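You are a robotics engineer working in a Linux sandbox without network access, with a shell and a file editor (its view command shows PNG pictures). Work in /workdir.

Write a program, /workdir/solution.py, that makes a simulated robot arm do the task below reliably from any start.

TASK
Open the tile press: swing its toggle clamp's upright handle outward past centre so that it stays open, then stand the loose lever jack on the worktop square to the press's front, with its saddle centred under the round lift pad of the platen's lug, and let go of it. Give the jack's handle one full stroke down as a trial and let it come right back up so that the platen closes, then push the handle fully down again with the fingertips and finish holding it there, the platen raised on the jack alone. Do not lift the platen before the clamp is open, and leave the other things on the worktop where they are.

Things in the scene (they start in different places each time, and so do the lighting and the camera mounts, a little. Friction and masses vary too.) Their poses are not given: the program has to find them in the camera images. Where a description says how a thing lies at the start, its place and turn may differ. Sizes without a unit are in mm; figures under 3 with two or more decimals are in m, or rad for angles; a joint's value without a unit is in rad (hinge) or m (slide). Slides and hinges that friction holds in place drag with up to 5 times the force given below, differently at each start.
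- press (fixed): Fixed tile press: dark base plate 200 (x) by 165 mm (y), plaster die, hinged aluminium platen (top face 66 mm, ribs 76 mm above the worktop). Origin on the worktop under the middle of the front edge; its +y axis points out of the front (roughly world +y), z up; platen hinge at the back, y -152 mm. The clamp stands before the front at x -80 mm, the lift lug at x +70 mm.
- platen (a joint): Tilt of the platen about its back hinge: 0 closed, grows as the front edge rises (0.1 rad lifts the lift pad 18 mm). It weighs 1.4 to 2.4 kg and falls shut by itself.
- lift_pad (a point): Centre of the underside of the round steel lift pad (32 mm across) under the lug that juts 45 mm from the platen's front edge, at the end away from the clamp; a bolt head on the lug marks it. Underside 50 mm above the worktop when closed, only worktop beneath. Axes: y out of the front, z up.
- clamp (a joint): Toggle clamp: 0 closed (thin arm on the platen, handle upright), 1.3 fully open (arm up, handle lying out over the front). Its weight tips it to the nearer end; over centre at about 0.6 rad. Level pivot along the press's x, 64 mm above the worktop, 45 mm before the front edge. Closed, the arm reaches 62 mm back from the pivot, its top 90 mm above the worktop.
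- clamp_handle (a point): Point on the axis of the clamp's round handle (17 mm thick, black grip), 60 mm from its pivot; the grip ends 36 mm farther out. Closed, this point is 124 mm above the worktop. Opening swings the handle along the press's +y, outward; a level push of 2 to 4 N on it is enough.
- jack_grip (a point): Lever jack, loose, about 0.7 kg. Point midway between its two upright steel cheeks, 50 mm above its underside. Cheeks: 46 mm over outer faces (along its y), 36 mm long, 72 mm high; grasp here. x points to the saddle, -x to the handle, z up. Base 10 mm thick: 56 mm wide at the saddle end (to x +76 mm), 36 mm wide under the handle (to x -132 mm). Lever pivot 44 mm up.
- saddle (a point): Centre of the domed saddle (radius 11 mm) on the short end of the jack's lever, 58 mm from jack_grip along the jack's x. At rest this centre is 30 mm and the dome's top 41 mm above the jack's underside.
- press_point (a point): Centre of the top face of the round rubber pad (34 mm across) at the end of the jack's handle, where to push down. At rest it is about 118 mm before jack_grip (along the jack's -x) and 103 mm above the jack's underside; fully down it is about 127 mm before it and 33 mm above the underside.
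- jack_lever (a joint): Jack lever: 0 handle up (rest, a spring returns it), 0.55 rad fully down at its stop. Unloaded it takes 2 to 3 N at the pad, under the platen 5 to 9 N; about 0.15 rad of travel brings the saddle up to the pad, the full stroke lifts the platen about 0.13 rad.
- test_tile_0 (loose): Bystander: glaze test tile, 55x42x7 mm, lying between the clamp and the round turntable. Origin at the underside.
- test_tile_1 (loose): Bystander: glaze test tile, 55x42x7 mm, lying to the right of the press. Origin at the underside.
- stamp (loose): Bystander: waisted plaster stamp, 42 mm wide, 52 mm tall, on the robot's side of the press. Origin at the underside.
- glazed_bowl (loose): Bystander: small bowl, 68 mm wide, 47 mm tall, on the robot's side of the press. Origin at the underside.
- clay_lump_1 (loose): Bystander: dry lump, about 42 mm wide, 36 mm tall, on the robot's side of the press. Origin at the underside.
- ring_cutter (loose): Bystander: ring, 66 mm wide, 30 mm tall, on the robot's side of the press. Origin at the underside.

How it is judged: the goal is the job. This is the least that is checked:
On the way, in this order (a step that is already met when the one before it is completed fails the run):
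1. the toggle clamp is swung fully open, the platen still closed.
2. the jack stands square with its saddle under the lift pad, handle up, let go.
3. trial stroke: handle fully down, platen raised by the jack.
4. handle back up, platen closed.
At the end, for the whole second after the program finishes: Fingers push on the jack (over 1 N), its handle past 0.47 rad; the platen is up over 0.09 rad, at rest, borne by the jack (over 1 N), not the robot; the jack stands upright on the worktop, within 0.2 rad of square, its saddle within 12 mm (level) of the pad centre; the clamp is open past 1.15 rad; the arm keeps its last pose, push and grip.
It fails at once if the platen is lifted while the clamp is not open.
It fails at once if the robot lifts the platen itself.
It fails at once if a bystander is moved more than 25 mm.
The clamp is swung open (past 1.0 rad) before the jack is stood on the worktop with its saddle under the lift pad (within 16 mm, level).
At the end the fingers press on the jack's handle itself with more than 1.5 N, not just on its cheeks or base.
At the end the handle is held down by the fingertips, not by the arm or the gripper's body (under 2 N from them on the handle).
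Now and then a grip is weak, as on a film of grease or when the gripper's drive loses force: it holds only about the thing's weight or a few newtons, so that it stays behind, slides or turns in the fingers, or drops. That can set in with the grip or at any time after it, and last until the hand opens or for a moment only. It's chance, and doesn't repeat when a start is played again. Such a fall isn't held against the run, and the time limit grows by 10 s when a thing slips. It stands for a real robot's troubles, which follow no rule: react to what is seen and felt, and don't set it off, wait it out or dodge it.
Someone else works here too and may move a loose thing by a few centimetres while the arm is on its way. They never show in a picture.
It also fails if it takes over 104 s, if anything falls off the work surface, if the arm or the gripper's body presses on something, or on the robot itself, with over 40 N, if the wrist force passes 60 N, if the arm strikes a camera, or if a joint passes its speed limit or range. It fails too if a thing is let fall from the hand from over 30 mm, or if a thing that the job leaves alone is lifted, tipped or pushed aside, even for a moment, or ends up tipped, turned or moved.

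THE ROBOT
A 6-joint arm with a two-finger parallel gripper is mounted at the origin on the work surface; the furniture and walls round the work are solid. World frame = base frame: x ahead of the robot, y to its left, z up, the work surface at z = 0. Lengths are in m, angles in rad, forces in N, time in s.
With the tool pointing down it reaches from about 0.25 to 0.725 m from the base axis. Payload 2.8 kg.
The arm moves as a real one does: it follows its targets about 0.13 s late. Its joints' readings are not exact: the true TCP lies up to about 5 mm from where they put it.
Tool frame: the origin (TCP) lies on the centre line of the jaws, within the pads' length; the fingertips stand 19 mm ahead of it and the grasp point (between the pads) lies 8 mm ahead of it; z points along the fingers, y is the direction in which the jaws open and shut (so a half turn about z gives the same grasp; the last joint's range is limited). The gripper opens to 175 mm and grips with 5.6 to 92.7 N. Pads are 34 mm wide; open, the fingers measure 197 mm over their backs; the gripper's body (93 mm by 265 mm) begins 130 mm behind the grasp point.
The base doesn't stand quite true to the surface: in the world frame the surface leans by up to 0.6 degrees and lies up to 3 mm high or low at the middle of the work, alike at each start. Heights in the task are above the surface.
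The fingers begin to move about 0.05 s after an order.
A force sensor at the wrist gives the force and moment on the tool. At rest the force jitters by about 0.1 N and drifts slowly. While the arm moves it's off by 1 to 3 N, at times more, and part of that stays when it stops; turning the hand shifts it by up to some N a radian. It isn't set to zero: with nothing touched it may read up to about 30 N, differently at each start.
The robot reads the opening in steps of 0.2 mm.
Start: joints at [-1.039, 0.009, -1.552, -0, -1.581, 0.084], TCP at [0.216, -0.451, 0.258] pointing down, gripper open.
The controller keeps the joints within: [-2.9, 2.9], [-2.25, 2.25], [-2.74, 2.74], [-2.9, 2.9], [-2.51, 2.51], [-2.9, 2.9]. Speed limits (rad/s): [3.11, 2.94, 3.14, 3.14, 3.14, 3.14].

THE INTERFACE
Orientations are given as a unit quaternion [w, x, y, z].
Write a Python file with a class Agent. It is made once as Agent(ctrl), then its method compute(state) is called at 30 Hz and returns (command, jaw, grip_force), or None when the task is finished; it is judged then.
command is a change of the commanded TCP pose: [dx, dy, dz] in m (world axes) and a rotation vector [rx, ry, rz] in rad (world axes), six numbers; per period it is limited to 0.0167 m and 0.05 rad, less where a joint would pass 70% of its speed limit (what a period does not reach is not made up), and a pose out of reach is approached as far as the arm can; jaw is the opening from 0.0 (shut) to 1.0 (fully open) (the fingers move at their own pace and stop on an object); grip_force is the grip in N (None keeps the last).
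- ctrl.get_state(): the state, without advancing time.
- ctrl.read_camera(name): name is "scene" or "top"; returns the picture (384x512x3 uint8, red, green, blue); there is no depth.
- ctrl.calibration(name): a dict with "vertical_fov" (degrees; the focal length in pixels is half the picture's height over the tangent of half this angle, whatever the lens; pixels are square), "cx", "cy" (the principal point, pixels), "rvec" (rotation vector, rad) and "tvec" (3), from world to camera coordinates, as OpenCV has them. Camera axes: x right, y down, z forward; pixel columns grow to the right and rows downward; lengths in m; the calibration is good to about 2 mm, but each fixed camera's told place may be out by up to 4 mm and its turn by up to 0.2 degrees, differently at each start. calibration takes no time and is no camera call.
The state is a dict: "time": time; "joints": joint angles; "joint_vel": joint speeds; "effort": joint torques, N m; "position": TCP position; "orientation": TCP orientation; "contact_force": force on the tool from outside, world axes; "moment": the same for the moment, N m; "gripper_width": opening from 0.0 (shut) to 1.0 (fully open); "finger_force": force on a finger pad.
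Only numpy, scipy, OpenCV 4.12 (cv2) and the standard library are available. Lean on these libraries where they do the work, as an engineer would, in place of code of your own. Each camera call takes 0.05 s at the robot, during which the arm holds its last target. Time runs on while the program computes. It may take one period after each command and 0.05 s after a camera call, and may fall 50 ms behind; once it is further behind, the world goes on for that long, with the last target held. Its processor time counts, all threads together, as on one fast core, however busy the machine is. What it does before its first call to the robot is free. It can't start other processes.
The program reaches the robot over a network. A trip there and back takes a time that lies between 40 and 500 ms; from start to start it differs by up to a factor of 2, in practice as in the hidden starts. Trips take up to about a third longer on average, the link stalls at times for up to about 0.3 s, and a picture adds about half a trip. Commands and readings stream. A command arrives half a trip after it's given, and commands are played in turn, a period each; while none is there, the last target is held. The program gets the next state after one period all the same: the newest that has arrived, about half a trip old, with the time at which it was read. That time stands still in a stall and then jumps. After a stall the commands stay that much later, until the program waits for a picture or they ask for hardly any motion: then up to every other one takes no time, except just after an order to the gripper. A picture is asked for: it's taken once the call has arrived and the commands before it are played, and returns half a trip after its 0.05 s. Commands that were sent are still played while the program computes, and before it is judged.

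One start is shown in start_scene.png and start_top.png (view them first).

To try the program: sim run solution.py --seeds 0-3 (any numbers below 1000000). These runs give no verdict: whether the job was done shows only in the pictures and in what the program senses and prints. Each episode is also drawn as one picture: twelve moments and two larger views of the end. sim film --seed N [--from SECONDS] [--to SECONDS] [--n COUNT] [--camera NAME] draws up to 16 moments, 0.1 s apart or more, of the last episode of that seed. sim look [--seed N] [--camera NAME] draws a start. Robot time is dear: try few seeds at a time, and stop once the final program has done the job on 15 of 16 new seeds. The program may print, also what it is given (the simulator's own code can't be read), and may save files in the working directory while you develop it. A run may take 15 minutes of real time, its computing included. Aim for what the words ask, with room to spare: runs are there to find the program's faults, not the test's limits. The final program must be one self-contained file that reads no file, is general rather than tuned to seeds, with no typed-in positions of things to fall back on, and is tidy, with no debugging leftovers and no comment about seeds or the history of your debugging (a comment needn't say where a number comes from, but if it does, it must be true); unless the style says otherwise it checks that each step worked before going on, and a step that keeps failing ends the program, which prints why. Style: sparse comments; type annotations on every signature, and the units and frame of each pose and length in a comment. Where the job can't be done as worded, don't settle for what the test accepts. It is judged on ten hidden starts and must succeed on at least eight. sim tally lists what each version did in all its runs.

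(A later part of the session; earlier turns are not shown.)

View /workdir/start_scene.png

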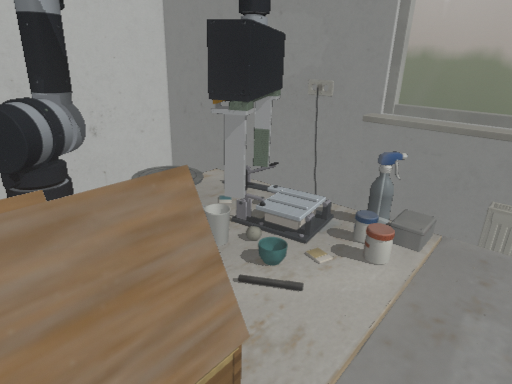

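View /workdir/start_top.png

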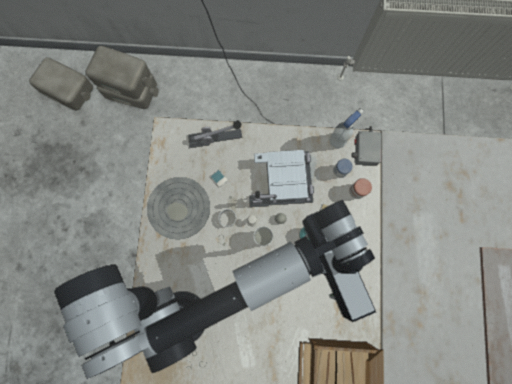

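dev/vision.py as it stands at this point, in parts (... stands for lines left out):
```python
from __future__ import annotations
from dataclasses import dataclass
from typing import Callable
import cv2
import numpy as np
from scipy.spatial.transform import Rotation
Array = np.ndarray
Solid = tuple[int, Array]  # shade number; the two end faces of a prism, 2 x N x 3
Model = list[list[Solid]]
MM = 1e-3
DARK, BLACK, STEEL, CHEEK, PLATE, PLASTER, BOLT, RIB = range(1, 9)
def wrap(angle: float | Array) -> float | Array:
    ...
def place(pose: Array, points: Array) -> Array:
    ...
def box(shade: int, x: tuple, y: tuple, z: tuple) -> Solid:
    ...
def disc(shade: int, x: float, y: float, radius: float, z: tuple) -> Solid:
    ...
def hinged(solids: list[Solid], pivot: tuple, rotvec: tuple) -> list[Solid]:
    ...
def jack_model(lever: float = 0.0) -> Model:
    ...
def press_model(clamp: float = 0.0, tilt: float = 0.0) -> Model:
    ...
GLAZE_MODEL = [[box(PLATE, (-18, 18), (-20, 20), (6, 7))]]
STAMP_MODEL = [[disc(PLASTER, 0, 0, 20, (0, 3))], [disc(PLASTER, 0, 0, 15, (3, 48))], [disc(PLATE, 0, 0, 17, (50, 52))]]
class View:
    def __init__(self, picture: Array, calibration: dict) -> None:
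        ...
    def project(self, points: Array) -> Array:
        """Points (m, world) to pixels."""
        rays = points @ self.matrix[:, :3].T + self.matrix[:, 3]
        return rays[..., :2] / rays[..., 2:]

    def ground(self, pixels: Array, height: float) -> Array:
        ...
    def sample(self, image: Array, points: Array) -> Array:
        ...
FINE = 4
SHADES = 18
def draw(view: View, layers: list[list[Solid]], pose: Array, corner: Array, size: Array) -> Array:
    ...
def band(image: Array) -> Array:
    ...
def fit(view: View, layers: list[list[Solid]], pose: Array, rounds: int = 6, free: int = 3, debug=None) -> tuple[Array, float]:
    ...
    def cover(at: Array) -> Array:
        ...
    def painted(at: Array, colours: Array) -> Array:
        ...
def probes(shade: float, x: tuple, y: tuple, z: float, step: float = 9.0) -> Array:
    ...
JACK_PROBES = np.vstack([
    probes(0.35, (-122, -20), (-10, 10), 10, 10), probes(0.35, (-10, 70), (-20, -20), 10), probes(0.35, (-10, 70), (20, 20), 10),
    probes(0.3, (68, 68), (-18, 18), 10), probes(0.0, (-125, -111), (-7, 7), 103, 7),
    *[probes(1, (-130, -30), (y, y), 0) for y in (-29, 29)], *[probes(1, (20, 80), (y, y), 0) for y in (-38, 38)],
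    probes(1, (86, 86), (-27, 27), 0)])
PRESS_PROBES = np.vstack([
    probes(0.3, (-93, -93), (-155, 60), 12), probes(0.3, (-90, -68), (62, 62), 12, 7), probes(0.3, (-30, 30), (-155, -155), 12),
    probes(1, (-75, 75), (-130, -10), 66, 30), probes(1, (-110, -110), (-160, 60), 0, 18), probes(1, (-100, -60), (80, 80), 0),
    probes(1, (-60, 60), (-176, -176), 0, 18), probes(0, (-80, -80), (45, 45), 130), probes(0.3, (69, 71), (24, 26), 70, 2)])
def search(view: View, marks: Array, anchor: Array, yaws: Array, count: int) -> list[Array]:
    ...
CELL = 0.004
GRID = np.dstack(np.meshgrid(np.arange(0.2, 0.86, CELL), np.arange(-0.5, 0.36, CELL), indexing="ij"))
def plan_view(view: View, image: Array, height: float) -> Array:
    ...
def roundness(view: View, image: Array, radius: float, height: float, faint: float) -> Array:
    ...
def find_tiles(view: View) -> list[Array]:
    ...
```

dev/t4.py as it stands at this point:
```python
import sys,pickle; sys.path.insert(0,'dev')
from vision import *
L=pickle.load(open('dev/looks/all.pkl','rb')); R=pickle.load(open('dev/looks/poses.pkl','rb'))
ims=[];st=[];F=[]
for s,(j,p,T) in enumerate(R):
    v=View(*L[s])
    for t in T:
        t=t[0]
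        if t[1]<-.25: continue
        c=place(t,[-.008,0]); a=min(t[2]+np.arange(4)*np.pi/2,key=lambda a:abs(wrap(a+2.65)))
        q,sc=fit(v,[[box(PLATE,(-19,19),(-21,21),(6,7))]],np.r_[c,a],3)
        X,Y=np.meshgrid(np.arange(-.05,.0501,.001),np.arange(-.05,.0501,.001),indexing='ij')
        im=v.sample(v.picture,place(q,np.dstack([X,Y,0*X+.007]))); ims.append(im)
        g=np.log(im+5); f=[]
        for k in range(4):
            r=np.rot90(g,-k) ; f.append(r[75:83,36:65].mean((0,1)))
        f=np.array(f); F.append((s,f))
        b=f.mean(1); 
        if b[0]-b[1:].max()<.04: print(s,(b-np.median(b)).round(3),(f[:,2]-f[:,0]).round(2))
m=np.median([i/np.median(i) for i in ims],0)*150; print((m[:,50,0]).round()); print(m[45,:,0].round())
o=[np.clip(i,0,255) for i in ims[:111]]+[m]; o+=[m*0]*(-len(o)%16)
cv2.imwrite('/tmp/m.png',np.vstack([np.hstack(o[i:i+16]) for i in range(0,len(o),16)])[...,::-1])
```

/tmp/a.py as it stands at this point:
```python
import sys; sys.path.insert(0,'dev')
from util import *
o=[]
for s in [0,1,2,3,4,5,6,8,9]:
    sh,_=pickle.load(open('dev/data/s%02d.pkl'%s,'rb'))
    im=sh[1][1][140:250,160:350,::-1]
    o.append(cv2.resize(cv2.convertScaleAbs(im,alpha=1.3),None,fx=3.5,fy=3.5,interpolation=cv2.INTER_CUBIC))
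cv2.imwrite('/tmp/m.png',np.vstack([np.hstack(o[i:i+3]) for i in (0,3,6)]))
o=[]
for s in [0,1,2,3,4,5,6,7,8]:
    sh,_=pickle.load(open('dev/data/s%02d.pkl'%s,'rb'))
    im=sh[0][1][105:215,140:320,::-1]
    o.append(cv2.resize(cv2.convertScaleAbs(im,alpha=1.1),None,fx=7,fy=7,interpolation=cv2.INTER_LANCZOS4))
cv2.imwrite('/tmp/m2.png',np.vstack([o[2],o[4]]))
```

```bash
cd /workdir; cat > solution.py <<'E'
"""Open the tile press: swing the clamp open, stand the jack under the lift pad, try a stroke, hold it down.

A thing's pose is (x, y in m, yaw in rad) in the world frame, as the top camera sees it.
A hand pose is (x, y, fingertip height in m, yaw of the tool's x in rad) in the world frame, as the joints tell it.
"""
from __future__ import annotations

from collections import deque
from typing import Any, Callable, Generator

import cv2
import numpy as np
from scipy.optimize import differential_evolution
from scipy.spatial.transform import Rotation

Array = np.ndarray
Solid = tuple[int, Array]  # material, and the lower and upper face of a prism (2 x N x 3; m, own frame)
Model = list[list[Solid]]  # layers of solids, lowest first
Command = tuple[Array, float, float]
Steps = Generator[Command, None, Any]

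MM = 1e-3
PERIOD = 1 / 30  # s
TIP = 0.019  # m, TCP to fingertips along the tool's z
JAW = 0.175  # m, full opening
CHEEKS = 0.046  # m, across the jack's cheeks
GRIP = 60.0  # N
WRIST_RANGE = 2.75  # rad, usable part of the last joint's range
REACH = 0.715  # m, from the base axis
TURN_ARM = 0.22  # m of path that count as 1 rad of turn
TRANSIT, HOVER, GRASP = 0.19, 0.128, 0.036  # m, fingertip heights above the worktop
CARRY, SKIM = 0.016, 0.003  # m, jack's underside above the worktop
PAD = np.array([0.0695, 0.023])  # m, press frame
SADDLE = np.array([0.058, 0.0])  # m, jack frame
MAX_SKEW, MAX_SHIFT = 0.1, 0.004  # rad, m (level): the most that is given up to keep clear of a bystander
CELL = 0.004  # m
GRID = np.dstack(np.meshgrid(np.arange(0.2, 0.88, CELL), np.arange(-0.5, 0.36, CELL), indexing="ij"))  # m, world
FINE = 4  # samples across a pixel
DARK, BLACK, STEEL, CHEEK, PLATE, PLASTER, BOLT, RIB = range(1, 9)
SHADES = 18  # a top and a side for each material, and the background


class Failure(Exception):
    """The job cannot go on."""


class Setback(Exception):
    """This try at moving the jack went wrong; another may work."""


# ---------------------------------------------------------------- geometry

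def wrap(angle: float) -> float:
    return (angle + np.pi) % (2 * np.pi) - np.pi


def place(pose: Array, points: Any) -> Array:
    """Points (m) from the frame of a thing at pose to the world frame."""
    c, s = np.cos(pose[2]), np.sin(pose[2])
    out = np.array(points, float)
    out[..., :2] = out[..., :2] @ np.array([[c, s], [-s, c]]) + pose[:2]
    return out


def local(pose: Array, points: Array) -> Array:
    """Level points (m) from the world frame to the frame of a thing at pose."""
    return place(np.array([0, 0, -pose[2]]), points - pose[:2])


def shifted(pose: Array, offset: Any) -> Array:
    """The pose moved by a level offset (m, its own frame)."""
    return np.r_[place(pose, offset), pose[2]]


def box(material: int, x: tuple, y: tuple, z: tuple) -> Solid:
    """Extents in mm, own frame."""
    ring = [(x[0], y[0]), (x[1], y[0]), (x[1], y[1]), (x[0], y[1])]
    return material, np.array([[(*p, h) for p in ring] for h in z]) * MM


def disc(material: int, x: float, y: float, radius: float, z: tuple) -> Solid:
    """Upright cylinder; mm, own frame."""
    ring = [(x + radius * np.cos(a), y + radius * np.sin(a)) for a in np.arange(12) * np.pi / 6]
    return material, np.array([[(*p, h) for p in ring] for h in z]) * MM


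def hinged(solids: list[Solid], pivot: tuple, rotvec: tuple) -> list[Solid]:
    """Solids turned by rotvec (rad) about pivot (mm), both in their own frame."""
    matrix, centre = Rotation.from_rotvec(rotvec).as_matrix(), np.array(pivot) * MM
    return [(material, (ends - centre) @ matrix.T + centre) for material, ends in solids]


def jack_model(lever: float = 0.0) -> Model:
    """The jack, its origin on the worktop under jack_grip; lever in rad."""
    pivot, turn = (0, 0, 44), (0, -lever, 0)
    bars = hinged([box(STEEL, (-125, 0), (-5.5, 5.5), (38, 50))], pivot, (0, 0.42, 0))
    bars += hinged([box(STEEL, (0, 50), (-5.5, 5.5), (38, 50))], pivot, (0, 0.24, 0))
    pad = hinged([disc(BLACK, -118, 0, 16, (101, 103))], (-118, 0, 103), (0, 0.3, 0))
    return [[box(DARK, (-131.5, -4), (-18, 18), (0, 10)), box(DARK, (-4, 76), (-27.5, 27.5), (0, 10))],
            hinged([disc(BOLT, 58, 0, 10, (24, 37))], pivot, turn),
            [box(CHEEK, (-16, 16), y, (10, 72)) for y in ((-23, -16.5), (16.5, 23))] + hinged(bars, pivot, turn),
            hinged(pad, pivot, turn)]


def press_model(clamp: float = 0.0, tilt: float = 0.0) -> Model:
    """The press in its own frame; clamp and platen tilt in rad."""
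    lift, swing = ((0, -152, 60), (tilt, 0, 0)), ((-80, 45, 64), (-clamp, 0, 0))
    return [
        [box(DARK, (-100, 100), (-166, 0), (0, 8)), box(DARK, (-100, -56), (0, 74), (0, 8))],
        [disc(STEEL, -88, y, 5, (8, 12)) for y in (-147, -21)] + [box(PLASTER, (-65, 65), (-130, -15), (8, 50))]
        + [box(DARK, (x - 16, x + 16), (-160, -147), (8, 55)) for x in (-60, 60)],
        hinged([box(PLATE, (-89.5, 89.5), (-138.5, -2), (55, 66)), box(PLATE, (51, 89), (-2, 41), (55, 66))], *lift)
        + [box(STEEL, (x - 16, x + 16), (-164.5, -147.5), (55, 66)) for x in (-60, 60)]
        + [box(CHEEK, (x - 3, x + 3), (28, 58), (8, 72)) for x in (-92.5, -67.5)],
        hinged([box(RIB, (x - 4, x + 4), (-135, -16), (66, 76)) for x in (-35, 35)]
               + [disc(BOLT, *PAD / MM, 7, (66, 71))], *lift),
        hinged([disc(BLACK, -80, -18, 7, (66, 76))], *swing),
        hinged([box(STEEL, (-84, -76), (-17, 45), (80, 90)), box(STEEL, (-85, -75), (40, 50), (64, 106))], *swing),
        hinged([disc(BLACK, -80, 45, 8.5, (106, 160))], *swing)]


GLAZE_MODEL = [[box(PLATE, (-18, 18), (-20, 20), (6, 7))]]
STAMP_MODEL = [[disc(PLASTER, 0, 0, 20, (0, 3))], [disc(PLASTER, 0, 0, 15, (3, 48))],
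               [disc(PLATE, 0, 0, 17, (50, 52))]]


def hand_pose(state: dict) -> Array:
    tool = Rotation.from_quat(np.roll(state["orientation"], -1)).as_matrix()
    return np.r_[np.asarray(state["position"]) - (0, 0, TIP), np.arctan2(tool[1, 0], tool[0, 0])]


def arm_hulls(state: dict) -> list[Array]:
    """Corner points (m, world) of convex pieces that enclose the fingers, gripper, wrist and forearm."""
    hand, joints, half = hand_pose(state), state["joints"], state["gripper_width"] * JAW / MM / 2
    gripper = [box(0, (-17, 17), (s * half, s * (half + 11)), (0, 150)) for s in (-1, 1)]
    gripper += [box(0, (-35, 35), (-126, 126), (140, 262)), disc(0, 0, 0, 36, (262, 385))]
    wrist = hinged([disc(0, 0, 385, 50, (-135, 38))], (0, 0, 0), (np.pi / 2, 0, 0))
    forearm = hinged([disc(0, -385, 42, 46, (-500, -50))], (0, 0, 0), (0, np.pi / 2, 0))
    forearm = hinged(forearm, (0, 0, 385), (0, joints[1] - joints[2] - np.pi / 2, 0))
    return [place(np.r_[hand[:2], yaw], ends.reshape(-1, 3)) + (0, 0, hand[2])
            for solids, yaw in ((gripper, hand[3]), (wrist + forearm, joints[0])) for _, ends in solids]


# ---------------------------------------------------------------- vision

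class View:
    """A calibrated picture, and which of its pixels the arm leaves clear."""

    def __init__(self, picture: Array, calibration: dict, hulls: list[Array]) -> None:
        self.picture = picture.astype(np.float32)
        self.grey = self.picture.mean(2)
        focal = picture.shape[0] / 2 / np.tan(np.radians(calibration["vertical_fov"]) / 2)
        lens = np.array([[focal, 0, calibration["cx"]], [0, focal, calibration["cy"]], [0, 0, 1]])
        turn = Rotation.from_rotvec(np.array(calibration["rvec"], float)).as_matrix()
        self.matrix = lens @ np.c_[turn, calibration["tvec"]]
        self.eye = -turn.T @ calibration["tvec"]  # m, world
        clear = np.ones(picture.shape[:2], np.uint8)
        for hull in hulls:
            cv2.fillConvexPoly(clear, cv2.convexHull(self.project(hull).round().astype(np.int32)), 0)
        self.clear = cv2.erode(clear, np.ones((5, 5)))

    def project(self, points: Array) -> Array:
        """Points (m, world) to pixels."""
        rays = points @ self.matrix[:, :3].T + self.matrix[:, 3]
        return rays[..., :2] / rays[..., 2:]

    def ground(self, pixels: Array, height: float) -> Array:
        """Level points (m, world) where the rays of pixels reach a height (m)."""
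        rays = np.c_[pixels, np.ones(len(pixels))] @ np.linalg.inv(self.matrix[:, :3]).T
        return (self.eye + rays * (height - self.eye[2]) / rays[:, 2:])[:, :2]

    def sample(self, image: Array, points: Array) -> Array:
        """Values of an image at an A x B array of points (m, world)."""
        return cv2.remap(image, self.project(points).astype(np.float32), None, cv2.INTER_LINEAR,
                         borderMode=cv2.BORDER_REPLICATE)

    def plan(self, image: Array, height: float) -> Array:
        """An image resampled on GRID at a height (m)."""
        return self.sample(image, np.dstack([GRID, np.full(GRID.shape[:2], height)]))


def draw(view: View, model: Model, pose: Array, corner: Array, size: Array) -> Array:
    """Shade numbers of a model at pose, in a window of the picture (pixels)."""
    labels = np.zeros(size[::-1] * FINE, np.uint8)
    for layer in model:
        solids = [(material, place(pose, ends)) for material, ends in layer]
        for material, ends in sorted(solids, key=lambda s: -np.linalg.norm(s[1].mean((0, 1)) - view.eye)):
            pixels = (((view.project(ends) - corner + 0.5) * FINE - 0.5) * 16).astype(np.int32)
            cv2.fillConvexPoly(labels, cv2.convexHull(pixels.reshape(-1, 2)), 2 * material + 1, shift=4)
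            cv2.fillConvexPoly(labels, pixels[1], 2 * material, shift=4)
    return labels


def edges(image: Array, blur: float) -> Array:
    """Band-pass that drops slow changes of light; blur (pixels) is added first."""
    return cv2.GaussianBlur(image, (0, 0), np.hypot(0.5, blur)) - cv2.GaussianBlur(image, (0, 0), np.hypot(2, blur))


def fit(view: View, model: Model, start: Array, rounds: int = 6, free: int = 3) -> tuple[Array, float]:
    """Refine the first `free` numbers of a pose by drawing the model, with colours solved for.

    Returns the pose, and the share of the edges there that the model explains.
    """
    pose = np.array(start, float)
    pixels = view.project(place(pose, np.vstack([ends.reshape(-1, 3) for layer in model for _, ends in layer])))
    corner = np.maximum(pixels.min(0).astype(int) - 8, 0)
    size = np.minimum(pixels.max(0).astype(int) + 9, view.grey.shape[::-1]) - corner
    if size.min() < 8:
        return pose, 0.0
    window = np.s_[corner[1]:corner[1] + size[1], corner[0]:corner[0] + size[0]]
    seen = edges(view.picture[window], 0)
    cells = (np.arange(size[1] * FINE)[:, None] // FINE * size[0] + np.arange(size[0] * FINE) // FINE) * SHADES
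    steps = np.diag([0.0012, 0.0012, 0.012])[:free]  # m, m, rad

    def painted(at: Array) -> Array:
        table = np.zeros((256, 1, 3), np.float32)
        table[1:SHADES, 0] = colours
        fine = cv2.LUT(cv2.merge([draw(view, model, at, corner, size)] * 3), table)
        return edges(cv2.resize(fine, tuple(size), interpolation=cv2.INTER_AREA), 0.7)[used]

    for left in range(rounds, -1, -1):
        counts = np.bincount((cells + draw(view, model, pose, corner, size)).ravel(), minlength=size.prod() * SHADES)
        shares = counts.reshape(size[1], size[0], SHADES).astype(np.float32) / FINE ** 2
        used = (cv2.dilate((shares[..., 0] < 0.7).astype(np.uint8), np.ones((3, 3))) & view.clear[window]) > 0
        if used.sum() < 90:
            return pose, 0.0
        basis, target = edges(shares, 0.7)[used][:, 1:], seen[used]
        weight = np.ones((len(target), 1), np.float32)
        for _ in range(3):
            normal = basis.T @ (basis * weight) + 0.01 * np.eye(SHADES - 1)
            colours = np.linalg.solve(normal, basis.T @ (target * weight))
            error = target - basis @ colours
            weight = 1 / (1 + (error ** 2).mean(1, keepdims=True) / (0.4 * target.var() + 1e-6))
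        if left:
            root = np.sqrt(weight)
            slopes = np.stack([((painted(pose + d) - painted(pose - d)) * root).ravel() / 2 for d in steps], 1)
            pose += np.clip(1.3 * np.linalg.lstsq(slopes, (error * root).ravel(), rcond=None)[0], -4, 4) @ steps
    return pose, float(1 - (error ** 2).sum() / ((target ** 2).sum() + 1e-6))


def marks(shade: float, x: tuple, y: tuple, z: float, step: float = 9.0) -> Array:
    """Rows of (x, y, z in m, own frame; expected brightness) that fill extents given in mm."""
    return np.array([(a * MM, b * MM, z * MM, shade)
                     for a in np.arange(x[0], x[1] + 1, step) for b in np.arange(y[0], y[1] + 1, step)])


JACK_MARKS = np.vstack([
    marks(0.35, (-122, -20), (-10, 10), 10, 10), *[marks(0.35, (-10, 70), (y, y), 10) for y in (-20, 20)],
    marks(0.3, (68, 68), (-18, 18), 10), marks(0, (-125, -111), (-7, 7), 103, 7), marks(1, (86, 86), (-27, 27), 0),
    *[marks(1, (-130, -30), (y, y), 0) for y in (-29, 29)], *[marks(1, (20, 80), (y, y), 0) for y in (-38, 38)]])
PRESS_MARKS = np.vstack([
    marks(0.3, (-93, -93), (-155, 60), 12), marks(0.3, (-90, -68), (62, 62), 12, 7),
    marks(0.3, (-30, 30), (-155, -155), 12), marks(0, (-80, -80), (45, 45), 130), marks(0.3, (69, 71), (22, 24), 70, 2),
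    marks(1, (-75, 75), (-130, -10), 66, 30), marks(1, (-110, -110), (-160, 60), 0, 18),
    marks(1, (-100, -60), (82, 82), 0), marks(1, (-60, 60), (-176, -176), 0, 18)])


def locate(view: View, model: Model, pattern: Array, spots: Array, anchor: Array, yaws: Array) -> tuple[Array, float]:
    """Best pose and fit of a thing whose anchor (m, own frame) lies on one of the spots (m, world), at one of yaws."""
    smooth, clear = cv2.GaussianBlur(view.grey, (0, 0), 1.0), view.clear.astype(np.float32)
    ranked = []
    for yaw in yaws:
        turned = np.array([0, 0, yaw])
        origins = spots - place(turned, anchor)
        points = place(turned, pattern[:, :3]) + np.pad(origins, ((0, 0), (0, 1)))[:, None]
        weight = view.sample(clear, points)
        values, expected = (weight * (v - (weight * v).sum(1, keepdims=True) / (weight.sum(1, keepdims=True) + 1e-6))
                            for v in (view.sample(smooth, points), pattern[:, 3]))
        scores = (values * expected).sum(1) / (np.linalg.norm(values, axis=1) + 50)
        scores /= np.linalg.norm(expected, axis=1) + 1
        ranked += [(scores[i], *origins[i], yaw) for i in np.argsort(-scores)[:3]]
    starts: list[Array] = []
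    for _, *pose in sorted(ranked, reverse=True):
        if len(starts) < 3 and all(np.hypot(*(p[:2] - pose[:2])) > 0.012 or abs(wrap(p[2] - pose[2])) > 0.3
                                   for p in starts):
            starts.append(np.array(pose))
    if not starts:
        return np.zeros(3), 0.0
    return fit(view, model, max((fit(view, model, s, 2) for s in starts), key=lambda f: f[1])[0], 4)


def black_spots(view: View, height: float) -> Array:
    """Level points (m, world) of the darkest spots over the work, taken to lie at a height (m)."""
    smooth = cv2.GaussianBlur(view.grey, (0, 0), 1.0)
    dark = (smooth < 0.62 * cv2.dilate(smooth, np.ones((15, 15)))) & (smooth < cv2.erode(smooth, np.ones((3, 3))) + 1.5)
    spots = view.ground(np.argwhere(dark & (view.clear > 0))[:, ::-1], height)
    return spots[(spots[:, 0] > 0.3) & (np.hypot(*spots.T) < 0.85)]


def find_press(view: View) -> tuple[Array, float]:
    return locate(view, press_model(), PRESS_MARKS, black_spots(view, 0.13), np.array([-0.08, 0.045]),
                  np.arange(-0.6, 0.6, 0.04))


def find_jack(view: View) -> tuple[Array, float]:
    return locate(view, jack_model(), JACK_MARKS, black_spots(view, 0.103), np.array([-0.118, 0.0]),
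                  np.arange(-np.pi, np.pi, 0.07))


def track_jack(view: View, near: Array, span: float, turn: float) -> tuple[Array, float]:
    """Pose and fit of a partly hidden jack within span (m) and turn (rad) of the pose near."""
    steps = np.arange(-span, span + 1e-6, 0.005)
    spots = near[:2] + np.dstack(np.meshgrid(steps, steps)).reshape(-1, 2)
    return locate(view, jack_model(), JACK_MARKS, spots, np.zeros(2), near[2] + np.arange(-turn, turn + 1e-6, 0.06))


def roundness(view: View, image: Array, radius: float, height: float, faint: float) -> Array:
    """On GRID: how fully a circle of a radius (m) at a height (m) is brighter (+1) or darker (-1) inside."""
    gx, gy = np.gradient(cv2.GaussianBlur(view.plan(image, height), (0, 0), 0.7))
    norm = np.hypot(gx, gy) + faint
    reach = int(radius / CELL) + 3
    x, y = np.mgrid[-reach:reach + 1, -reach:reach + 1]
    r = np.hypot(x, y) + 1e-6
    ring = np.exp(-0.5 * ((r - radius / CELL) / 0.6) ** 2)
    ring /= -ring.sum() * r
    return cv2.filter2D(gx / norm, -1, ring * x) + cv2.filter2D(gy / norm, -1, ring * y)


def find_turntable(view: View, press: Array) -> Array:
    """Pose of the turntable: a disc that is darker and bluer than the worktop."""
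    light = np.log(view.picture + 10)
    score = roundness(view, light[..., 2] - light[..., 0], 0.112, 0.072, 0.01)
    score -= roundness(view, light.mean(2), 0.112, 0.072, 0.02)
    score[local(press, GRID)[..., 1] < 0.1] = 0
    return np.r_[GRID.reshape(-1, 2)[score.argmax()], 0]


def find_tiles(view: View, press: Array) -> list[Array]:
    """Poses of the teal test tiles before the press; x points to a tile's bare end."""
    red, green, blue = cv2.split(cv2.GaussianBlur(view.picture, (0, 0), 0.8))
    teal = view.plan(np.log((green + blue + 20) / (2 * red + 20)), 0.007)
    glazed = (teal > np.median(teal) + 0.2) & (view.plan(view.clear, 0.007) > 0) & (local(press, GRID)[..., 1] > 0)
    _, labels, stats, _ = cv2.connectedComponentsWithStats(glazed.astype(np.uint8))
    strips = np.array([[(x, y, 7) for y in range(-15, 16, 3)] for x in (29, 38, 46)]) * MM  # m, glaze frame
    tiles = []
    for i in np.flatnonzero((stats[:, cv2.CC_STAT_AREA] > 25) & (stats[:, cv2.CC_STAT_AREA] < 130)):
        centre, _, angle = cv2.minAreaRect(GRID[labels == i].astype(np.float32))
        glaze, _ = fit(view, GLAZE_MODEL, np.r_[centre, np.radians(angle)], 4)
        sides = [glaze + (0, 0, k * np.pi / 2) for k in range(4)]
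        ends = [np.log(view.sample(view.grey, place(side, strips)) + 5) for side in sides]
        rims = [np.percentile(np.minimum(bare - rim, 0.08) + np.minimum(past - rim, 0.04), 30)
                for bare, rim, past in ends]
        tiles.append(shifted(sides[int(np.argmax(rims))], (0.0095, 0)))
    return tiles


def find_stamp(view: View, free: Array) -> list[Array]:
    """Pose of the stamp, if it stands on the free cells of GRID."""
    score = roundness(view, np.log(view.grey + 10), 0.017, 0.052, 0.012)
    peaks = (score == cv2.dilate(score, np.ones((5, 5)))) & (score > 0.25) & free
    fits = [fit(view, STAMP_MODEL, np.r_[p, 0], 3, 2) for p in GRID[peaks][np.argsort(-score[peaks])[:12]]]
    return [pose for pose, share in sorted(fits, key=lambda f: -f[1])[:1] if share > 0.57]


# ---------------------------------------------------------------- planning

def outline(x: tuple, y: tuple, step: float) -> Array:
    """Points (m) round a rectangle whose extents and spacing are given in mm."""
    xs, ys = (np.linspace(a, b, int(np.ceil(abs(b - a) / step)) + 1) for a, b in (x, y))
    return np.array([(a, b) for a in xs for b in y] + [(a, b) for a in x for b in ys[1:-1]]) * MM


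def fingers(opening: float) -> Array:
    """Outline (m, jack frame) of the two fingers at an opening (m)."""
    return np.vstack([outline((-17, 17), (s * opening / MM / 2, s * (opening / MM / 2 + 11)), 12) for s in (-1, 1)])


BASE = np.vstack([outline((-132, -4), (-18, 18), 4), outline((-4, 76), (-28, 28), 4)])  # m, jack frame
HELD = np.vstack([outline((-136, -20), (-18, 18), 20), outline((0, 76), (-28, 28), 20), fingers(CHEEKS)[::2]])


def block(pose: Array, x: tuple, y: tuple, radius: float = 0.0) -> Array:
    """On GRID: signed distance (m) to a rectangle grown by radius (mm, frame of pose)."""
    extents = np.array([x, y]) * MM
    beyond = np.abs(local(pose, GRID) - extents.mean(1)) - np.ptp(extents, axis=1) / 2
    distance = np.linalg.norm(np.maximum(beyond, 0), axis=2) + np.minimum(beyond.max(2), 0) - radius * MM
    return distance.astype(np.float32)


def nearest(fields: list[Array]) -> Array:
    return np.min([np.ones(GRID.shape[:2], np.float32), *fields], axis=0)


def clearance(field: Array, poses: Array, points: Array) -> Array:
    """Least distance (m) in a field of an outline (m, own frame), for each of poses."""
    x, y, yaw = poses.reshape(-1, 3).T[..., None].astype(np.float32)
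    u, v = (points.T / CELL).astype(np.float32)
    rows = (x - np.float32(GRID[0, 0, 0])) / CELL + np.cos(yaw) * u - np.sin(yaw) * v
    columns = (y - np.float32(GRID[0, 0, 1])) / CELL + np.sin(yaw) * u + np.cos(yaw) * v
    distances = cv2.remap(field, columns, rows, cv2.INTER_LINEAR, borderMode=cv2.BORDER_REPLICATE)
    return distances.min(1).reshape(poses.shape[:-1])


def base_turn(point: Array) -> float:
    """The first joint's angle (rad) with the hand over a level point (m, world)."""
    return float(np.arctan2(point[1], point[0]) + 0.042 / np.hypot(point[0], point[1]))


class Layout:
    """What stands on the worktop, as poses and as distance fields (m) on GRID."""

    def __init__(self, view: View) -> None:
        self.press, press_share = find_press(view)
        self.jack, jack_share = find_jack(view)
        if min(press_share, jack_share) < 0.45:
            raise Failure(f"the {'press' if press_share < jack_share else 'jack'} is not to be seen")
        self.turntable = block(find_turntable(view, self.press), (0, 0), (0, 0), 113)
        self.body = nearest([block(self.press, (-100, 100), (-166, 0)), block(self.press, (-100, -56), (0, 74))])
        self.lug = block(self.press, (50, 90), (0, 43))
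        self.swing = block(self.press, (-92, -68), (0, 142))
        self.clutter = block(self.press, (-500, -115), (-500, 500))
        self.tiles = find_tiles(view, self.press)
        self.jack_share = jack_share
        taken = nearest([self.body, self.lug, self.turntable, block(self.jack, (-132, 76), (-20, 20)), self.flat()])
        front = block(self.press, (-150, 170), (25, 260)) < 0
        stamps = find_stamp(view, front & (taken > 0.02))
        self.stamp = nearest([block(pose, (0, 0), (0, 0), 21) for pose in stamps])

    def flat(self) -> Array:
        return nearest([block(pose, (-27.5, 27.5), (-21, 21)) for pose in self.tiles])

    def tall(self) -> Array:
        return nearest([self.body, self.lug, self.swing, self.turntable, self.stamp])

    def update_tiles(self, view: View) -> None:
        """Take a tile's new pose if it is in plain view and has been moved."""
        seen = find_tiles(view, self.press)
        around = outline((-35, 35), (-28, 28), 10)
        if len(seen) == 1 and view.sample(view.clear, np.pad(place(seen[0], around), ((0, 0), (0, 1)))[None]).all():
            if not any(np.hypot(*(place(old, (-0.0095, 0)) - place(seen[0], (-0.0095, 0)))) < 0.006
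                       for old in self.tiles):
                self.tiles = seen

    def jack_in_swing(self) -> bool:
        return bool(clearance(self.swing, self.jack, BASE) < 0.014)

    def square(self) -> Array:
        """The jack's pose square to the press with its saddle under the pad."""
        return shifted(np.r_[place(self.press, PAD), self.press[2] - np.pi / 2], -SADDLE)

    def goal(self) -> Array:
        """The pose nearest to square that keeps the jack and the fingers off the bystanders."""
        square, low = self.square(), nearest([self.flat(), self.stamp, self.turntable])
        shifts = np.linspace(-MAX_SHIFT, MAX_SHIFT, 5)
        options = np.array([(x, y, skew) for x in shifts[:4] for y in shifts if np.hypot(x, y) <= MAX_SHIFT + 1e-6
                            for skew in np.linspace(-MAX_SKEW, MAX_SKEW, 21)])
        poses = np.array([shifted(np.r_[place(square, SADDLE + (x, y)), square[2] + skew], -SADDLE)
                          for x, y, skew in options])
        room = np.minimum(clearance(low, poses, BASE), clearance(self.stamp, poses, fingers(CHEEKS + 0.01)))
        if room.max() < 0.002:
            raise Failure("a bystander lies where the jack has to stand; it may not be moved, nor the jack set on it")
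        given_up = np.hypot(options[:, 0], options[:, 1]) / MAX_SHIFT + np.abs(options[:, 2]) / MAX_SKEW
        return poses[np.argmin(given_up + np.maximum(0.006 - room, 0) / MM)]

    def entry(self, goal: Array) -> Array:
        """The pose clear of the lug from which the jack is best slid to the goal."""
        offsets = np.array([(-55, 0), (-52, 30), (-52, -30), (-20, 60), (-20, -60)]) * MM  # m, jack frame
        poses = np.array([shifted(goal, offset) for offset in offsets])
        slides = np.linspace(poses, goal, 12)[:-2]
        room = np.minimum(clearance(self.flat(), slides, BASE),
                          clearance(nearest([self.stamp, self.turntable]), slides, HELD))
        merit = np.minimum(room, 0.015).mean(0) + np.minimum(room.min(0), 0.01) - 0.01 * np.abs(offsets[:, 1])
        return poses[np.argmax(merit - (np.hypot(*poses[:, :2].T) > REACH))]

    def parking(self) -> Array:
        """A free pose for the jack, facing the press and out of the clamp's swing."""
        square = self.square()
        poses = np.array([shifted(square, (x, y)) for x in np.arange(-0.07, -0.17, -0.02)
                          for y in (0, 0.025, -0.025, 0.05, 0.075, 0.1)])
        room = np.minimum(clearance(nearest([self.flat(), self.tall()]), poses, BASE), 0.025)
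        return poses[np.argmax(room - (np.hypot(*poses[:, :2].T) > REACH - 0.01))]

    def opening(self, pose: Array, widest: float) -> float:
        """Widest opening (m) at which the fingers have room beside the jack at pose."""
        tall, openings = self.tall(), np.arange(widest, CHEEKS + 0.013, -0.004)
        room = [min(clearance(tall, pose, fingers(opening)), 0.012) for opening in openings]
        return float(openings[np.argmax(room)])

    def route(self, start: Array, end: Array) -> Array:
        """Poses along a low carry: a cubic curve that keeps off tall things and, if it can, off the tile."""
        tall, soft = self.tall(), nearest([self.flat(), self.clutter])
        t = np.linspace(0, 1, 28)[:, None]

        def curves(bends: Array, t: Array) -> Array:
            first, second = bends.T.reshape(-1, 2, 1, 3).transpose(1, 0, 2, 3)
            return start + t * (end - start) + 3 * t * (1 - t) * ((1 - t) * first + t * second)

        def cost(bends: Array) -> Array:
            poses = curves(bends, t)
            lengths = np.linalg.norm(np.diff(poses, axis=1) * (1, 1, TURN_ARM), axis=2)
            poses = poses[:, 1:]
            crowding = (np.maximum(0.03 - clearance(tall, poses, HELD), 0) / 0.01) ** 3
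            crowding += np.clip((0.012 - clearance(soft, poses, HELD)) / 0.008, 0, 3)
            outside = np.maximum(np.hypot(poses[..., 0], poses[..., 1]) - REACH, 0)
            outside += np.maximum(poses[..., 1] - max(start[1], end[1] + 0.25), 0)
            return (lengths * (1 + crowding + outside / MM)).sum(1)

        turn = end[2] - start[2]
        bend = max(abs(turn) / 3, 0.3)
        bounds = [(-0.22, 0.22), (-0.25, 0.3), (-bend, bend)] * 2
        best = differential_evolution(cost, bounds, x0=np.zeros(6), maxiter=25, popsize=12, polish=False, seed=0,
                                      vectorized=True, updating="deferred")
        return curves(best.x, np.linspace(0, 1, 80)[:, None])[0]

    def carry(self, start: Array, end: Array, yaw: float) -> tuple[Array, float]:
        """The jack's route from start to end, and the hand's yaw (rad) to grasp with, near its present yaw."""
        short, tall = wrap(end[2] - start[2]), self.tall()
        needed = min(clearance(tall, start, HELD), clearance(tall, end, HELD), 0.01) - 0.003
        for turn in (short, short - np.copysign(2 * np.pi, short)):
            grasps = [g for g in wrap(start[2]) + np.arange(-2, 3) * np.pi
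                      if max(abs(base_turn(start) - g), abs(base_turn(end) - g - turn)) < WRIST_RANGE]
            if grasps:
                poses = self.route(start, np.r_[end[:2], start[2] + turn])
                if clearance(tall, poses, HELD).min() > needed:
                    return poses, min(grasps, key=lambda g: abs(g - yaw))
        raise Failure("there is no clear way to carry the jack")


# ---------------------------------------------------------------- motion

class Arm:
    """Streams the hand along paths; each move is a generator of commands."""

    def __init__(self, ctrl: Any) -> None:
        self.ctrl = ctrl
        self.state: dict = {}
        self.forces: deque[Array] = deque(maxlen=6)
        self.zero = np.zeros(3)  # N, world
        self.target = np.zeros(4)  # hand pose
        self.opening = JAW  # m
        self.grip = GRIP

    def sense(self, state: dict) -> None:
        if not self.state:
            self.target = hand_pose(state)
        self.state = state
        self.forces.append(np.array(state["contact_force"]))

    def pose(self) -> Array:
        """The measured hand pose, its yaw unwrapped like the target's."""
        pose = hand_pose(self.state)
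        pose[3] = self.target[3] + wrap(pose[3] - self.target[3])
        return pose

    def width(self) -> float:
        """The jaws' opening (m)."""
        return self.state["gripper_width"] * JAW

    def force(self, samples: int = 2) -> Array:
        """Force on the hand (N, world) since the last tare."""
        return np.mean(list(self.forces)[-samples:], axis=0) - self.zero

    def tare(self) -> None:
        self.zero = self.zero + self.force(4)

    def look(self, camera: str = "top") -> View:
        return View(self.ctrl.read_camera(camera), self.ctrl.calibration(camera), arm_hulls(self.state))

    def step(self, to: Array) -> Command:
        change, self.target = to - self.target, np.array(to)
        return np.r_[change[:3], 0, 0, change[3]], self.opening / JAW, self.grip

    def hold(self, seconds: float, until: Callable[[], bool] = lambda: False) -> Steps:
        """Keep still for so long by the robot's clock; returns whether `until` came true first."""
        end = self.state["time"] + seconds
        while self.state["time"] < end:
            yield self.step(self.target)
            if until():
                return True
        return False

    def settle(self) -> Steps:
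        yield from self.hold(0.9, lambda: np.linalg.norm((self.pose() - self.target) * (1, 1, 1, TURN_ARM)) < 0.0008)
        yield from self.hold(0.15)

    def move(self, path: Any, speed: float = 0.3, stop: Callable[[], bool] = lambda: False,
             lead: float = np.inf) -> Steps:
        """Follow hand poses at speed (m/s), never more than lead (m) ahead of the readings.

        Returns whether `stop` or a jam cut the move short.
        """
        path = np.vstack([self.target, path])
        marks_along = np.r_[0, np.cumsum(np.linalg.norm(np.diff(path, axis=0) * (1, 1, 1, TURN_ARM), axis=1))]
        done, pace, rate, moved_at = 0.0, 0.0, max(2.5 * speed, 0.25), self.state["time"]
        while done < marks_along[-1] - 1e-7:
            if stop() or self.state["time"] > moved_at + 1.0:
                return True
            left, lag = marks_along[-1] - done, np.linalg.norm((self.target - self.pose())[:3])
            pace = min(speed, pace + rate * PERIOD, np.sqrt(2 * rate * left))
            stride = min(pace * PERIOD, left, max(lead - lag, 0) / 2)
            if stride > min(pace * PERIOD, left) / 5:
                moved_at = self.state["time"]
            done += stride
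            yield self.step(np.array([np.interp(done, marks_along, column) for column in path.T]))
        return False

    def at_height(self, height: float) -> Array:
        """The target hand pose with the fingertips at another height (m)."""
        return np.r_[self.target[:2], height, self.target[3]]

    def travel(self, to: Array, height: float = TRANSIT) -> Steps:
        """Go to a hand pose by way of a safe fingertip height (m)."""
        yield from self.move(self.at_height(max(height, self.target[2])))
        yield from self.move(np.r_[to[:2], max(height, to[2]), to[3]], 0.33)
        yield from self.move(to)

    def feel(self, path: Any, speed: float, limit: float, lead: float) -> Steps:
        """Like move, but backs off to where the force passed limit (N); returns whether it did."""
        def touching() -> bool:
            return bool(np.linalg.norm(self.force()) > limit)

        touched = yield from self.move(path, speed, touching, lead)
        if not touched:
            yield from self.hold(0.8, lambda: touching() or np.linalg.norm((self.pose() - self.target)[:3]) < 0.0008)
        if touched or touching():
            yield from self.move(self.pose(), 0.1)
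            return True
        return False

    def jaws(self, opening: float) -> Steps:
        """Open to a width (m) and wait for it."""
        self.opening = opening
        yield from self.hold(2.5, lambda: abs(self.width() - opening) < 0.003)


# ---------------------------------------------------------------- the job

class Agent:
    def __init__(self, ctrl: Any) -> None:
        self.arm = Arm(ctrl)
        self.layout: Layout
        self.home = np.zeros(4)  # hand pose from which the top camera sees all the work
        self.bias = np.zeros(2)  # m, world: the joints' idea of a place less the camera's
        self.steps = self.job()

    def compute(self, state: dict) -> Command | None:
        self.arm.sense(state)
        try:
            return next(self.steps, None)
        except Failure as reason:
            print(f"Stopped: {reason}.")
            return None

    def job(self) -> Steps:
        self.home = self.arm.target.copy()
        self.layout = Layout(self.arm.look())
        if self.layout.jack_in_swing():
            yield from self.park_jack()
        yield from self.open_clamp()
        for _ in range(3):
            yield from self.stand_jack()
            depth = yield from self.stroke(None)
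            yield from self.let_up()
            if depth is not None and self.jack_placed(self.layout.goal(), 0.006):
                if (yield from self.stroke(depth)) is not None:
                    print("Done: the platen is held up on the jack.")
                    return
                yield from self.let_up()
        raise Failure("the jack's strokes keep failing to raise the platen")

    def hand_over(self, pose: Array, height: float, yaw: float | None = None) -> Array:
        """The hand pose over a thing's pose, fingertips at a height (m), by default with the least turn."""
        if yaw is None:
            yaws = [y for y in wrap(pose[2]) + np.arange(-2, 3) * np.pi if abs(base_turn(pose) - y) < WRIST_RANGE]
            yaw = min(yaws, key=lambda y: abs(y - self.arm.target[3]))
        return np.r_[pose[:2] + self.bias, height, yaw]

    def open_clamp(self) -> Steps:
        arm, layout = self.arm, self.layout
        for _ in range(3):
            # The fingertips' leading edge follows the handle's back, 80 mm from the pivot; m, press frame.
            angles = np.linspace(0, 1.2, 25)
            edge = np.c_[0.045 + 0.08 * np.sin(angles) - 0.0085 * np.cos(angles),
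                         0.064 + 0.08 * np.cos(angles) + 0.0085 * np.sin(angles)]
            edge = np.vstack([edge[0] - (0.022, 0), edge])
            path = [self.hand_over(shifted(layout.press, (-0.08, y - 0.011)), z) for y, z in edge]
            arm.opening = 0.0
            yield from arm.travel(np.r_[path[0][:2], TRANSIT, path[0][3]])
            yield from arm.jaws(0.0)
            yield from arm.settle()
            arm.tare()
            if not (yield from arm.feel(path[0], 0.08, 12, 0.03)):
                yield from arm.feel(path[1:], 0.06, 24, 0.02)
            yield from arm.move(arm.at_height(TRANSIT))
            view = yield from self.approach_jack(lambda: layout.entry(layout.goal()))
            shares = {a: fit(view, press_model(a), layout.press, 0)[1] for a in (0.0, 0.4, 0.8, 1.3)}
            if max(shares, key=shares.get) == 1.3:
                return
        raise Failure("the clamp does not stay open")

    def see_jack(self) -> Steps:
        """Find the jack near where it was, or else from the home pose; returns the view."""
        arm, layout = self.arm, self.layout
        yield from arm.settle()
        view = arm.look()
        pose, share = track_jack(view, layout.jack, 0.055, 0.42)
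        if share < 0.6 * layout.jack_share:
            back = arm.target.copy()
            yield from arm.travel(self.home)
            yield from arm.settle()
            view = arm.look()
            pose, share = find_jack(view)
            if share < 0.45:
                raise Failure("the jack is not to be seen standing on the worktop")
            yield from arm.travel(np.r_[back[:2], TRANSIT, back[3]])
        layout.jack = pose
        layout.update_tiles(view)
        return view

    def approach_jack(self, end: Callable[[], Array]) -> Steps:
        """Hover over the jack, ready to grasp it for a carry to the pose end(), until it is seen to stay put."""
        arm, layout = self.arm, self.layout
        for _ in range(4):
            before = layout.jack
            _, yaw = layout.carry(before, end(), arm.target[3])
            hover = self.hand_over(before, HOVER, yaw)
            near = np.linalg.norm(((hover - arm.target) * (1, 1, 0, TURN_ARM))) < 0.08
            arm.opening = layout.opening(before, 0.12)
            yield from arm.travel(hover, HOVER if near else TRANSIT)
            view = yield from self.see_jack()
            if np.linalg.norm(np.r_[layout.jack[:2] - before[:2], wrap(layout.jack[2] - before[2]) * 0.1]) < 0.008:
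                return view
        raise Failure("the jack does not stay put")

    def grasp(self, height: float) -> Steps:
        """From above the jack, grip its cheeks and lift it by height (m)."""
        arm, jack = self.arm, self.layout.jack
        yaw = arm.target[3] + wrap(2 * (jack[2] - arm.target[3])) / 2
        yield from arm.move(self.hand_over(jack, arm.target[2], yaw))
        yield from arm.jaws(arm.opening)
        arm.tare()
        yield from arm.move(arm.at_height(0.1), 0.12)
        if (yield from arm.feel(arm.at_height(GRASP), 0.06, 9, 0.018)):
            raise Setback("the fingers met something on the way down")
        yield from arm.hold(0.15)
        arm.tare()
        arm.opening = 0.0
        yield from arm.hold(2.5, lambda: arm.state["finger_force"] > 0.6 * GRIP or arm.width() < CHEEKS - 0.008)
        yield from arm.hold(0.2)
        if abs(arm.width() - CHEEKS) > 0.004:
            raise Setback("the jaws did not close on the cheeks")
        yield from arm.move(arm.at_height(GRASP + height), 0.06)
        yield from arm.settle()
        if arm.force(4)[2] > -3.5:
            raise Setback("the jack did not come up")

    def lost_grip(self) -> bool:
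        arm = self.arm
        return bool(abs(arm.width() - CHEEKS) > 0.004 or arm.state["finger_force"] < 0.3 * GRIP)

    def fetch(self, end: Array) -> Steps:
        """From above the jack, carry it to the pose end."""
        arm, layout = self.arm, self.layout
        poses, yaw = layout.carry(layout.jack, end, arm.target[3])
        if abs(yaw - arm.target[3]) > 1:
            yield from arm.travel(self.hand_over(layout.jack, HOVER, yaw))
        yield from self.grasp(CARRY)
        path = np.insert(poses - poses[0], 2, 0, axis=1) + arm.target
        arm.tare()
        stopped = yield from arm.move(path, 0.16, lambda: self.lost_grip() or np.linalg.norm(arm.force()) > 20)
        layout.jack = poses[np.argmin(np.linalg.norm(path - arm.target, axis=1))]
        if stopped:
            raise Setback("the jack slipped or met something")
        yield from arm.settle()

    def set_down(self) -> Steps:
        """Lower the jack until the worktop takes its weight."""
        arm = self.arm
        arm.tare()
        if not (yield from arm.feel(arm.at_height(GRASP + 0.005), 0.025, 6, 0.006)):
            yield from arm.feel(arm.at_height(GRASP - 0.005), 0.008, 5, 0.002)

    def let_go(self) -> Steps:
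        arm = self.arm
        yield from arm.jaws(self.layout.opening(self.layout.jack, CHEEKS + 0.022))
        yield from arm.move(arm.at_height(HOVER), 0.2)

    def park_jack(self) -> Steps:
        layout = self.layout
        for _ in range(3):
            yield from self.approach_jack(layout.parking)
            try:
                yield from self.fetch(layout.parking())
                yield from self.set_down()
            except Setback as reason:
                print(f"Trying again: {reason}.")
            yield from self.let_go()
            yield from self.see_jack()
            if not layout.jack_in_swing():
                return
        raise Failure("the jack cannot be taken out of the clamp's way")

    def jack_placed(self, goal: Array, slack: float) -> bool:
        """Whether the saddle is within slack (m) of where the pose goal has it, at the goal's yaw."""
        jack = self.layout.jack
        return bool(np.hypot(*(place(jack, SADDLE) - place(goal, SADDLE))) < slack
                    and abs(wrap(jack[2] - goal[2])) < 0.05)

    def slide_in(self, goal: Array) -> Steps:
        """Slide the held jack from where it was last seen to the pose goal, and set it down."""
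        arm, layout = self.arm, self.layout
        change = np.r_[goal[:2] - layout.jack[:2], 0, wrap(goal[2] - layout.jack[2])]
        end = arm.target + change
        arm.tare()
        length = np.linalg.norm(change[:2])
        stopped = length > 0.012 and (yield from arm.feel(end - change * 0.008 / length, 0.04, 9, 0.012))
        stopped = stopped or (yield from arm.feel(end, 0.015, 9, 0.004))
        layout.jack = goal - np.delete(end - arm.target, 2)
        if stopped or self.lost_grip():
            raise Setback("the jack met something or slipped on its way under the pad")
        yield from self.set_down()

    def bring_in(self, goal: Array) -> Steps:
        """From above the jack, carry it before the lug, see how it sits in the hand and slide it in."""
        arm, layout = self.arm, self.layout
        entry, grasped = layout.entry(goal), layout.jack
        yield from self.fetch(entry)
        pose, share = track_jack(arm.look(), layout.jack, 0.03, 0.0)
        if share < 0.5 * layout.jack_share or np.hypot(*(pose[:2] - entry[:2])) > 0.03:
            yield from self.set_down()
            raise Setback("the jack is not seen in the hand")
        layout.jack = np.r_[pose[:2], entry[2]]
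        # Along the jack the hand sits off by the bias at the grasp; across it the jaws have centred it.
        along_then, along_now = (np.array([np.cos(p[2]), np.sin(p[2])]) for p in (grasped, entry))
        surprise = arm.target[:2] - pose[:2] - self.bias
        lesson = np.linalg.lstsq(np.eye(2) - np.outer(along_now, along_then), surprise, rcond=0.4)[0]
        self.bias = np.clip(self.bias + lesson, -0.01, 0.01)
        yield from arm.move(arm.target + np.r_[entry[:2] - pose[:2], 0, 0], 0.05)
        layout.jack = entry
        yield from self.set_down()
        if arm.target[2] > GRASP + 0.007:
            raise Setback("the jack has sunk in the fingers")
        yield from arm.move(arm.at_height(arm.target[2] + SKIM), 0.03)
        yield from arm.settle()
        yield from self.slide_in(goal)

    def stand_jack(self) -> Steps:
        """Ends with the jack let go at its goal and the shut fingers over its handle."""
        arm, layout = self.arm, self.layout
        hovering = True
        for attempt in range(6):
            goal = layout.goal()
            if self.jack_placed(goal, 0.004 if attempt < 2 else 0.006):
                return
            try:
                if np.hypot(*(layout.jack[:2] - goal[:2])) < 0.015 and abs(wrap(layout.jack[2] - goal[2])) < 0.15:
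                    yield from arm.jaws(layout.opening(layout.jack, CHEEKS + 0.026))
                    yield from self.grasp(SKIM + 0.001)
                    yield from self.slide_in(goal)
                else:
                    if not hovering:
                        yield from self.approach_jack(lambda: layout.entry(layout.goal()))
                    yield from self.bring_in(layout.goal())
            except Setback as reason:
                print(f"Trying again: {reason}.")
            yield from self.let_go()
            hovering = False
            if self.jack_placed(goal, 0.01):
                arm.opening = 0.0
                yield from arm.move(self.hand_over(shifted(layout.jack, (-0.116, 0)), HOVER))
            yield from self.see_jack()
        raise Failure("the jack cannot be stood under the lift pad")

    def platen_tilt(self) -> float:
        """The platen's tilt (rad) as the scene camera sees it."""
        view = self.arm.look("scene")
        shares = {tilt: fit(view, press_model(1.3, tilt), self.layout.press, 4, 2)[1] for tilt in (0.0, 0.06, 0.125)}
        return max(shares, key=shares.get)

    def stroke(self, depth: float | None) -> Steps:
        """Push the handle to its stop, expected at the fingertip height depth (m) if known.

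        Returns the height at the stop, or None if the platen did not rise.
        """
        arm, jack = self.arm, self.layout.jack

        def arc(top: float, bottom: float) -> list[Array]:
            # The rim of the rubber pad circles the lever's pivot at 148 mm; m, jack frame.
            return [self.hand_over(shifted(jack, (0.018 - np.sqrt(0.148 ** 2 - (min(z, 0.108) - 0.044) ** 2), 0)), z)
                    for z in np.linspace(top, bottom, 15)]

        slow = 0.05 if depth is None else depth + 0.003
        arm.opening = 0.0
        yield from arm.move(arc(HOVER, HOVER)[0])
        yield from arm.jaws(0.0)
        yield from arm.settle()
        arm.tare()
        if (yield from arm.feel(arc(HOVER, slow), 0.05, 20, 0.016)):
            return None
        if not (yield from arm.move(arc(slow, 0.02), 0.008, lambda: arm.force()[2] > 14, 0.002)):
            return None
        yield from arm.hold(0.5)
        return float(arm.pose()[2]) if self.platen_tilt() > 0.1 else None

    def let_up(self) -> Steps:
        arm, jack = self.arm, self.layout.jack
        yield from arm.move([self.hand_over(shifted(jack, (x, 0)), z)
                             for x, z in ((-0.129, 0.06), (-0.124, 0.085), (-0.116, 0.108), (-0.116, HOVER))], 0.08)
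        yield from self.see_jack()
        if self.platen_tilt() > 0:
            raise Failure("the platen does not close when the handle is let up")
E
cat > dev/wrap_tail.py <<'E'


# ---- development logging (appended to a copy of the program only)
import pickle as _pk, time as _tm, traceback as _tb
_A=Agent; _LOG=dict(st=[],shots=[],ev=[]); _ME=[]
def _say(*a):
    t=_ME[0].arm.state.get('time',0); s=' '.join(str(np.round(x,4)) if isinstance(x,(np.ndarray,float,np.floating)) else str(x) for x in a)
    _LOG['ev'].append((t,s))
def _gen(cls,name):
    f=getattr(cls,name)
    def g(self,*a,**k):
        _say('>',name); r=yield from f(self,*a,**k)
        arm=_ME[0].arm; _say('<',name,r if isinstance(r,(bool,float,np.bool_)) else '',arm.target,'F',arm.force().round(1)); return r
    setattr(cls,name,g)
for _n,_f in list(vars(Agent).items()):
    if callable(_f) and _f.__code__.co_flags&0x20 and _n!='job': _gen(Agent,_n)
_gen(Arm,'feel')
def _fun(name,owner=None):
    f=getattr(owner,name) if owner else globals()[name]
    def g(*a,**k):
        t=_tm.process_time(); r=f(*a,**k); _say(name,*[x for x in (r if isinstance(r,tuple) else (r,)) if np.size(x)<7],'cpu %.2f'%(_tm.process_time()-t)); return r
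    setattr(owner,name,g) if owner else globals().__setitem__(name,g)
for _n in ('find_press','find_jack','track_jack','find_stamp'): _fun(_n)
for _n in ('goal','carry'): _fun(_n,Layout)
_fun('platen_tilt',Agent)
class _C:
    def __init__(s,c): s.c=c; s.calibration=c.calibration; s.get_state=c.get_state
    def read_camera(s,n):
        im=s.c.read_camera(n); _LOG['shots'].append((n,im,s.c.calibration(n),_ME[0].arm.state)); return im
class Agent(_A):
    def __init__(s,c): _ME[:]=[s]; [v.clear() for v in _LOG.values()]; _A.__init__(s,_C(c))
    def compute(s,st):
        try: r=_A.compute(s,st)
        except Exception: print(_tb.format_exc()); r=None
        _LOG['st'].append((st,s.arm.target.copy(),s.arm.zero.copy(),s.arm.opening))
        if r is None:
            L=getattr(s,'layout',None)
            if L is not None:
                sq=L.square(); print('saddle err mm',(local(sq,place(L.jack,SADDLE))-SADDLE).round(4)*1e3,'skew %.3f'%wrap(L.jack[2]-sq[2]),'bias',(s.bias*1e3).round(1),'F',s.arm.force().round(1))
                _LOG['press']=[L.press]; _LOG['jack']=[L.jack]
        if r is None or len(_LOG['st'])%150==0: _pk.dump(_LOG,open('/workdir/dev/data/last.pkl','wb'))
        return r
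E
cat > dev/go.sh <<'E'
#!/bin/bash
cd /workdir; cat solution.py dev/wrap_tail.py > dev/logged.py
for s in "$@"; do rm -f dev/data/last.pkl; sim run dev/logged.py --seeds $s | grep -v '^1 run'; mv dev/data/last.pkl dev/data/r$s.pkl; done
E
chmod +x dev/go.sh
cat > dev/t6.py <<'E'
import sys,pickle,time; sys.path.insert(0,'.')
from solution import *
from multiprocessing import Pool
cv2.setNumThreads(1)
L=pickle.load(open('dev/looks/all.pkl','rb'))
def one(s):
    v=View(*L[s],[]); t=time.process_time(); out='%3d '%s; im=v.plan(v.picture,0.01).astype(np.uint8)[::-1,::-1]; im=cv2.resize(im,None,fx=2,fy=2)
    px=lambda P:np.c_[(GRID[0,-1,1]-P[:,1])/CELL*2+.5,(GRID[-1,0,0]-P[:,0])/CELL*2+.5].round().astype(np.int32)
    try:
        l=Layout(v); t1=time.process_time(); out+='cpu %.2f'%(t1-t)
        if l.stamp.min()<0: out+=' stamp %s'%(local(l.press,GRID.reshape(-1,2)[l.stamp.argmin()])*1e3).round()
        if l.jack_in_swing(): out+=' SWING'; e=l.parking()
        else:
            g=l.goal(); e=l.entry(g); sq=l.square()
            out+=' skew %.2f entry %s slide %.0f'%(wrap(g[2]-sq[2]),(local(g,e[:2])*1e3).round(),1e3*clearance(l.flat(),np.linspace(e,g,10),BASE).min())
        t1=time.process_time(); P,y=l.carry(l.jack,e,0.); out+=' turn %.1f len %.2f clr0 %.0f min %.0f tile %.0f open %.0f r %.3f cpu %.2f'%(P[-1,2]-P[0,2],np.linalg.norm(np.diff(P,axis=0)*(1,1,TURN_ARM),axis=1).sum(),1e3*clearance(l.tall(),P[0],HELD),1e3*clearance(l.tall(),P,HELD).min(),1e3*clearance(l.flat(),P,BASE).min(),1e3*l.opening(l.jack,.12),np.hypot(*P[:,:2].T).max(),time.process_time()-t1)
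        for p in P[::10].tolist()+[P[-1]]: cv2.polylines(im,[px(place(np.array(p),np.array([[-.132,0],[.076,0]])))],False,(255,0,0))
        cv2.polylines(im,[px(P[:,:2])],False,(0,0,255),2)
    except Failure as f: out+=' FAIL '+str(f)[:30]
    im=im[30:250,50:340].copy(); cv2.putText(im,str(s),(5,15),0,.5,(255,255,0),2)
    return out,im
with Pool(4) as p: R=p.map(one,sorted(L))
print('\n'.join(r[0] for r in R))
o=[r[1] for r in R[:42]]; cv2.imwrite('/tmp/m.png',np.vstack([np.hstack(o[i:i+7]) for i in range(0,42,7)])[...,::-1])
E
export OMP_NUM_THREADS=1 OPENBLAS_NUM_THREADS=1; python3 dev/t6.py
```

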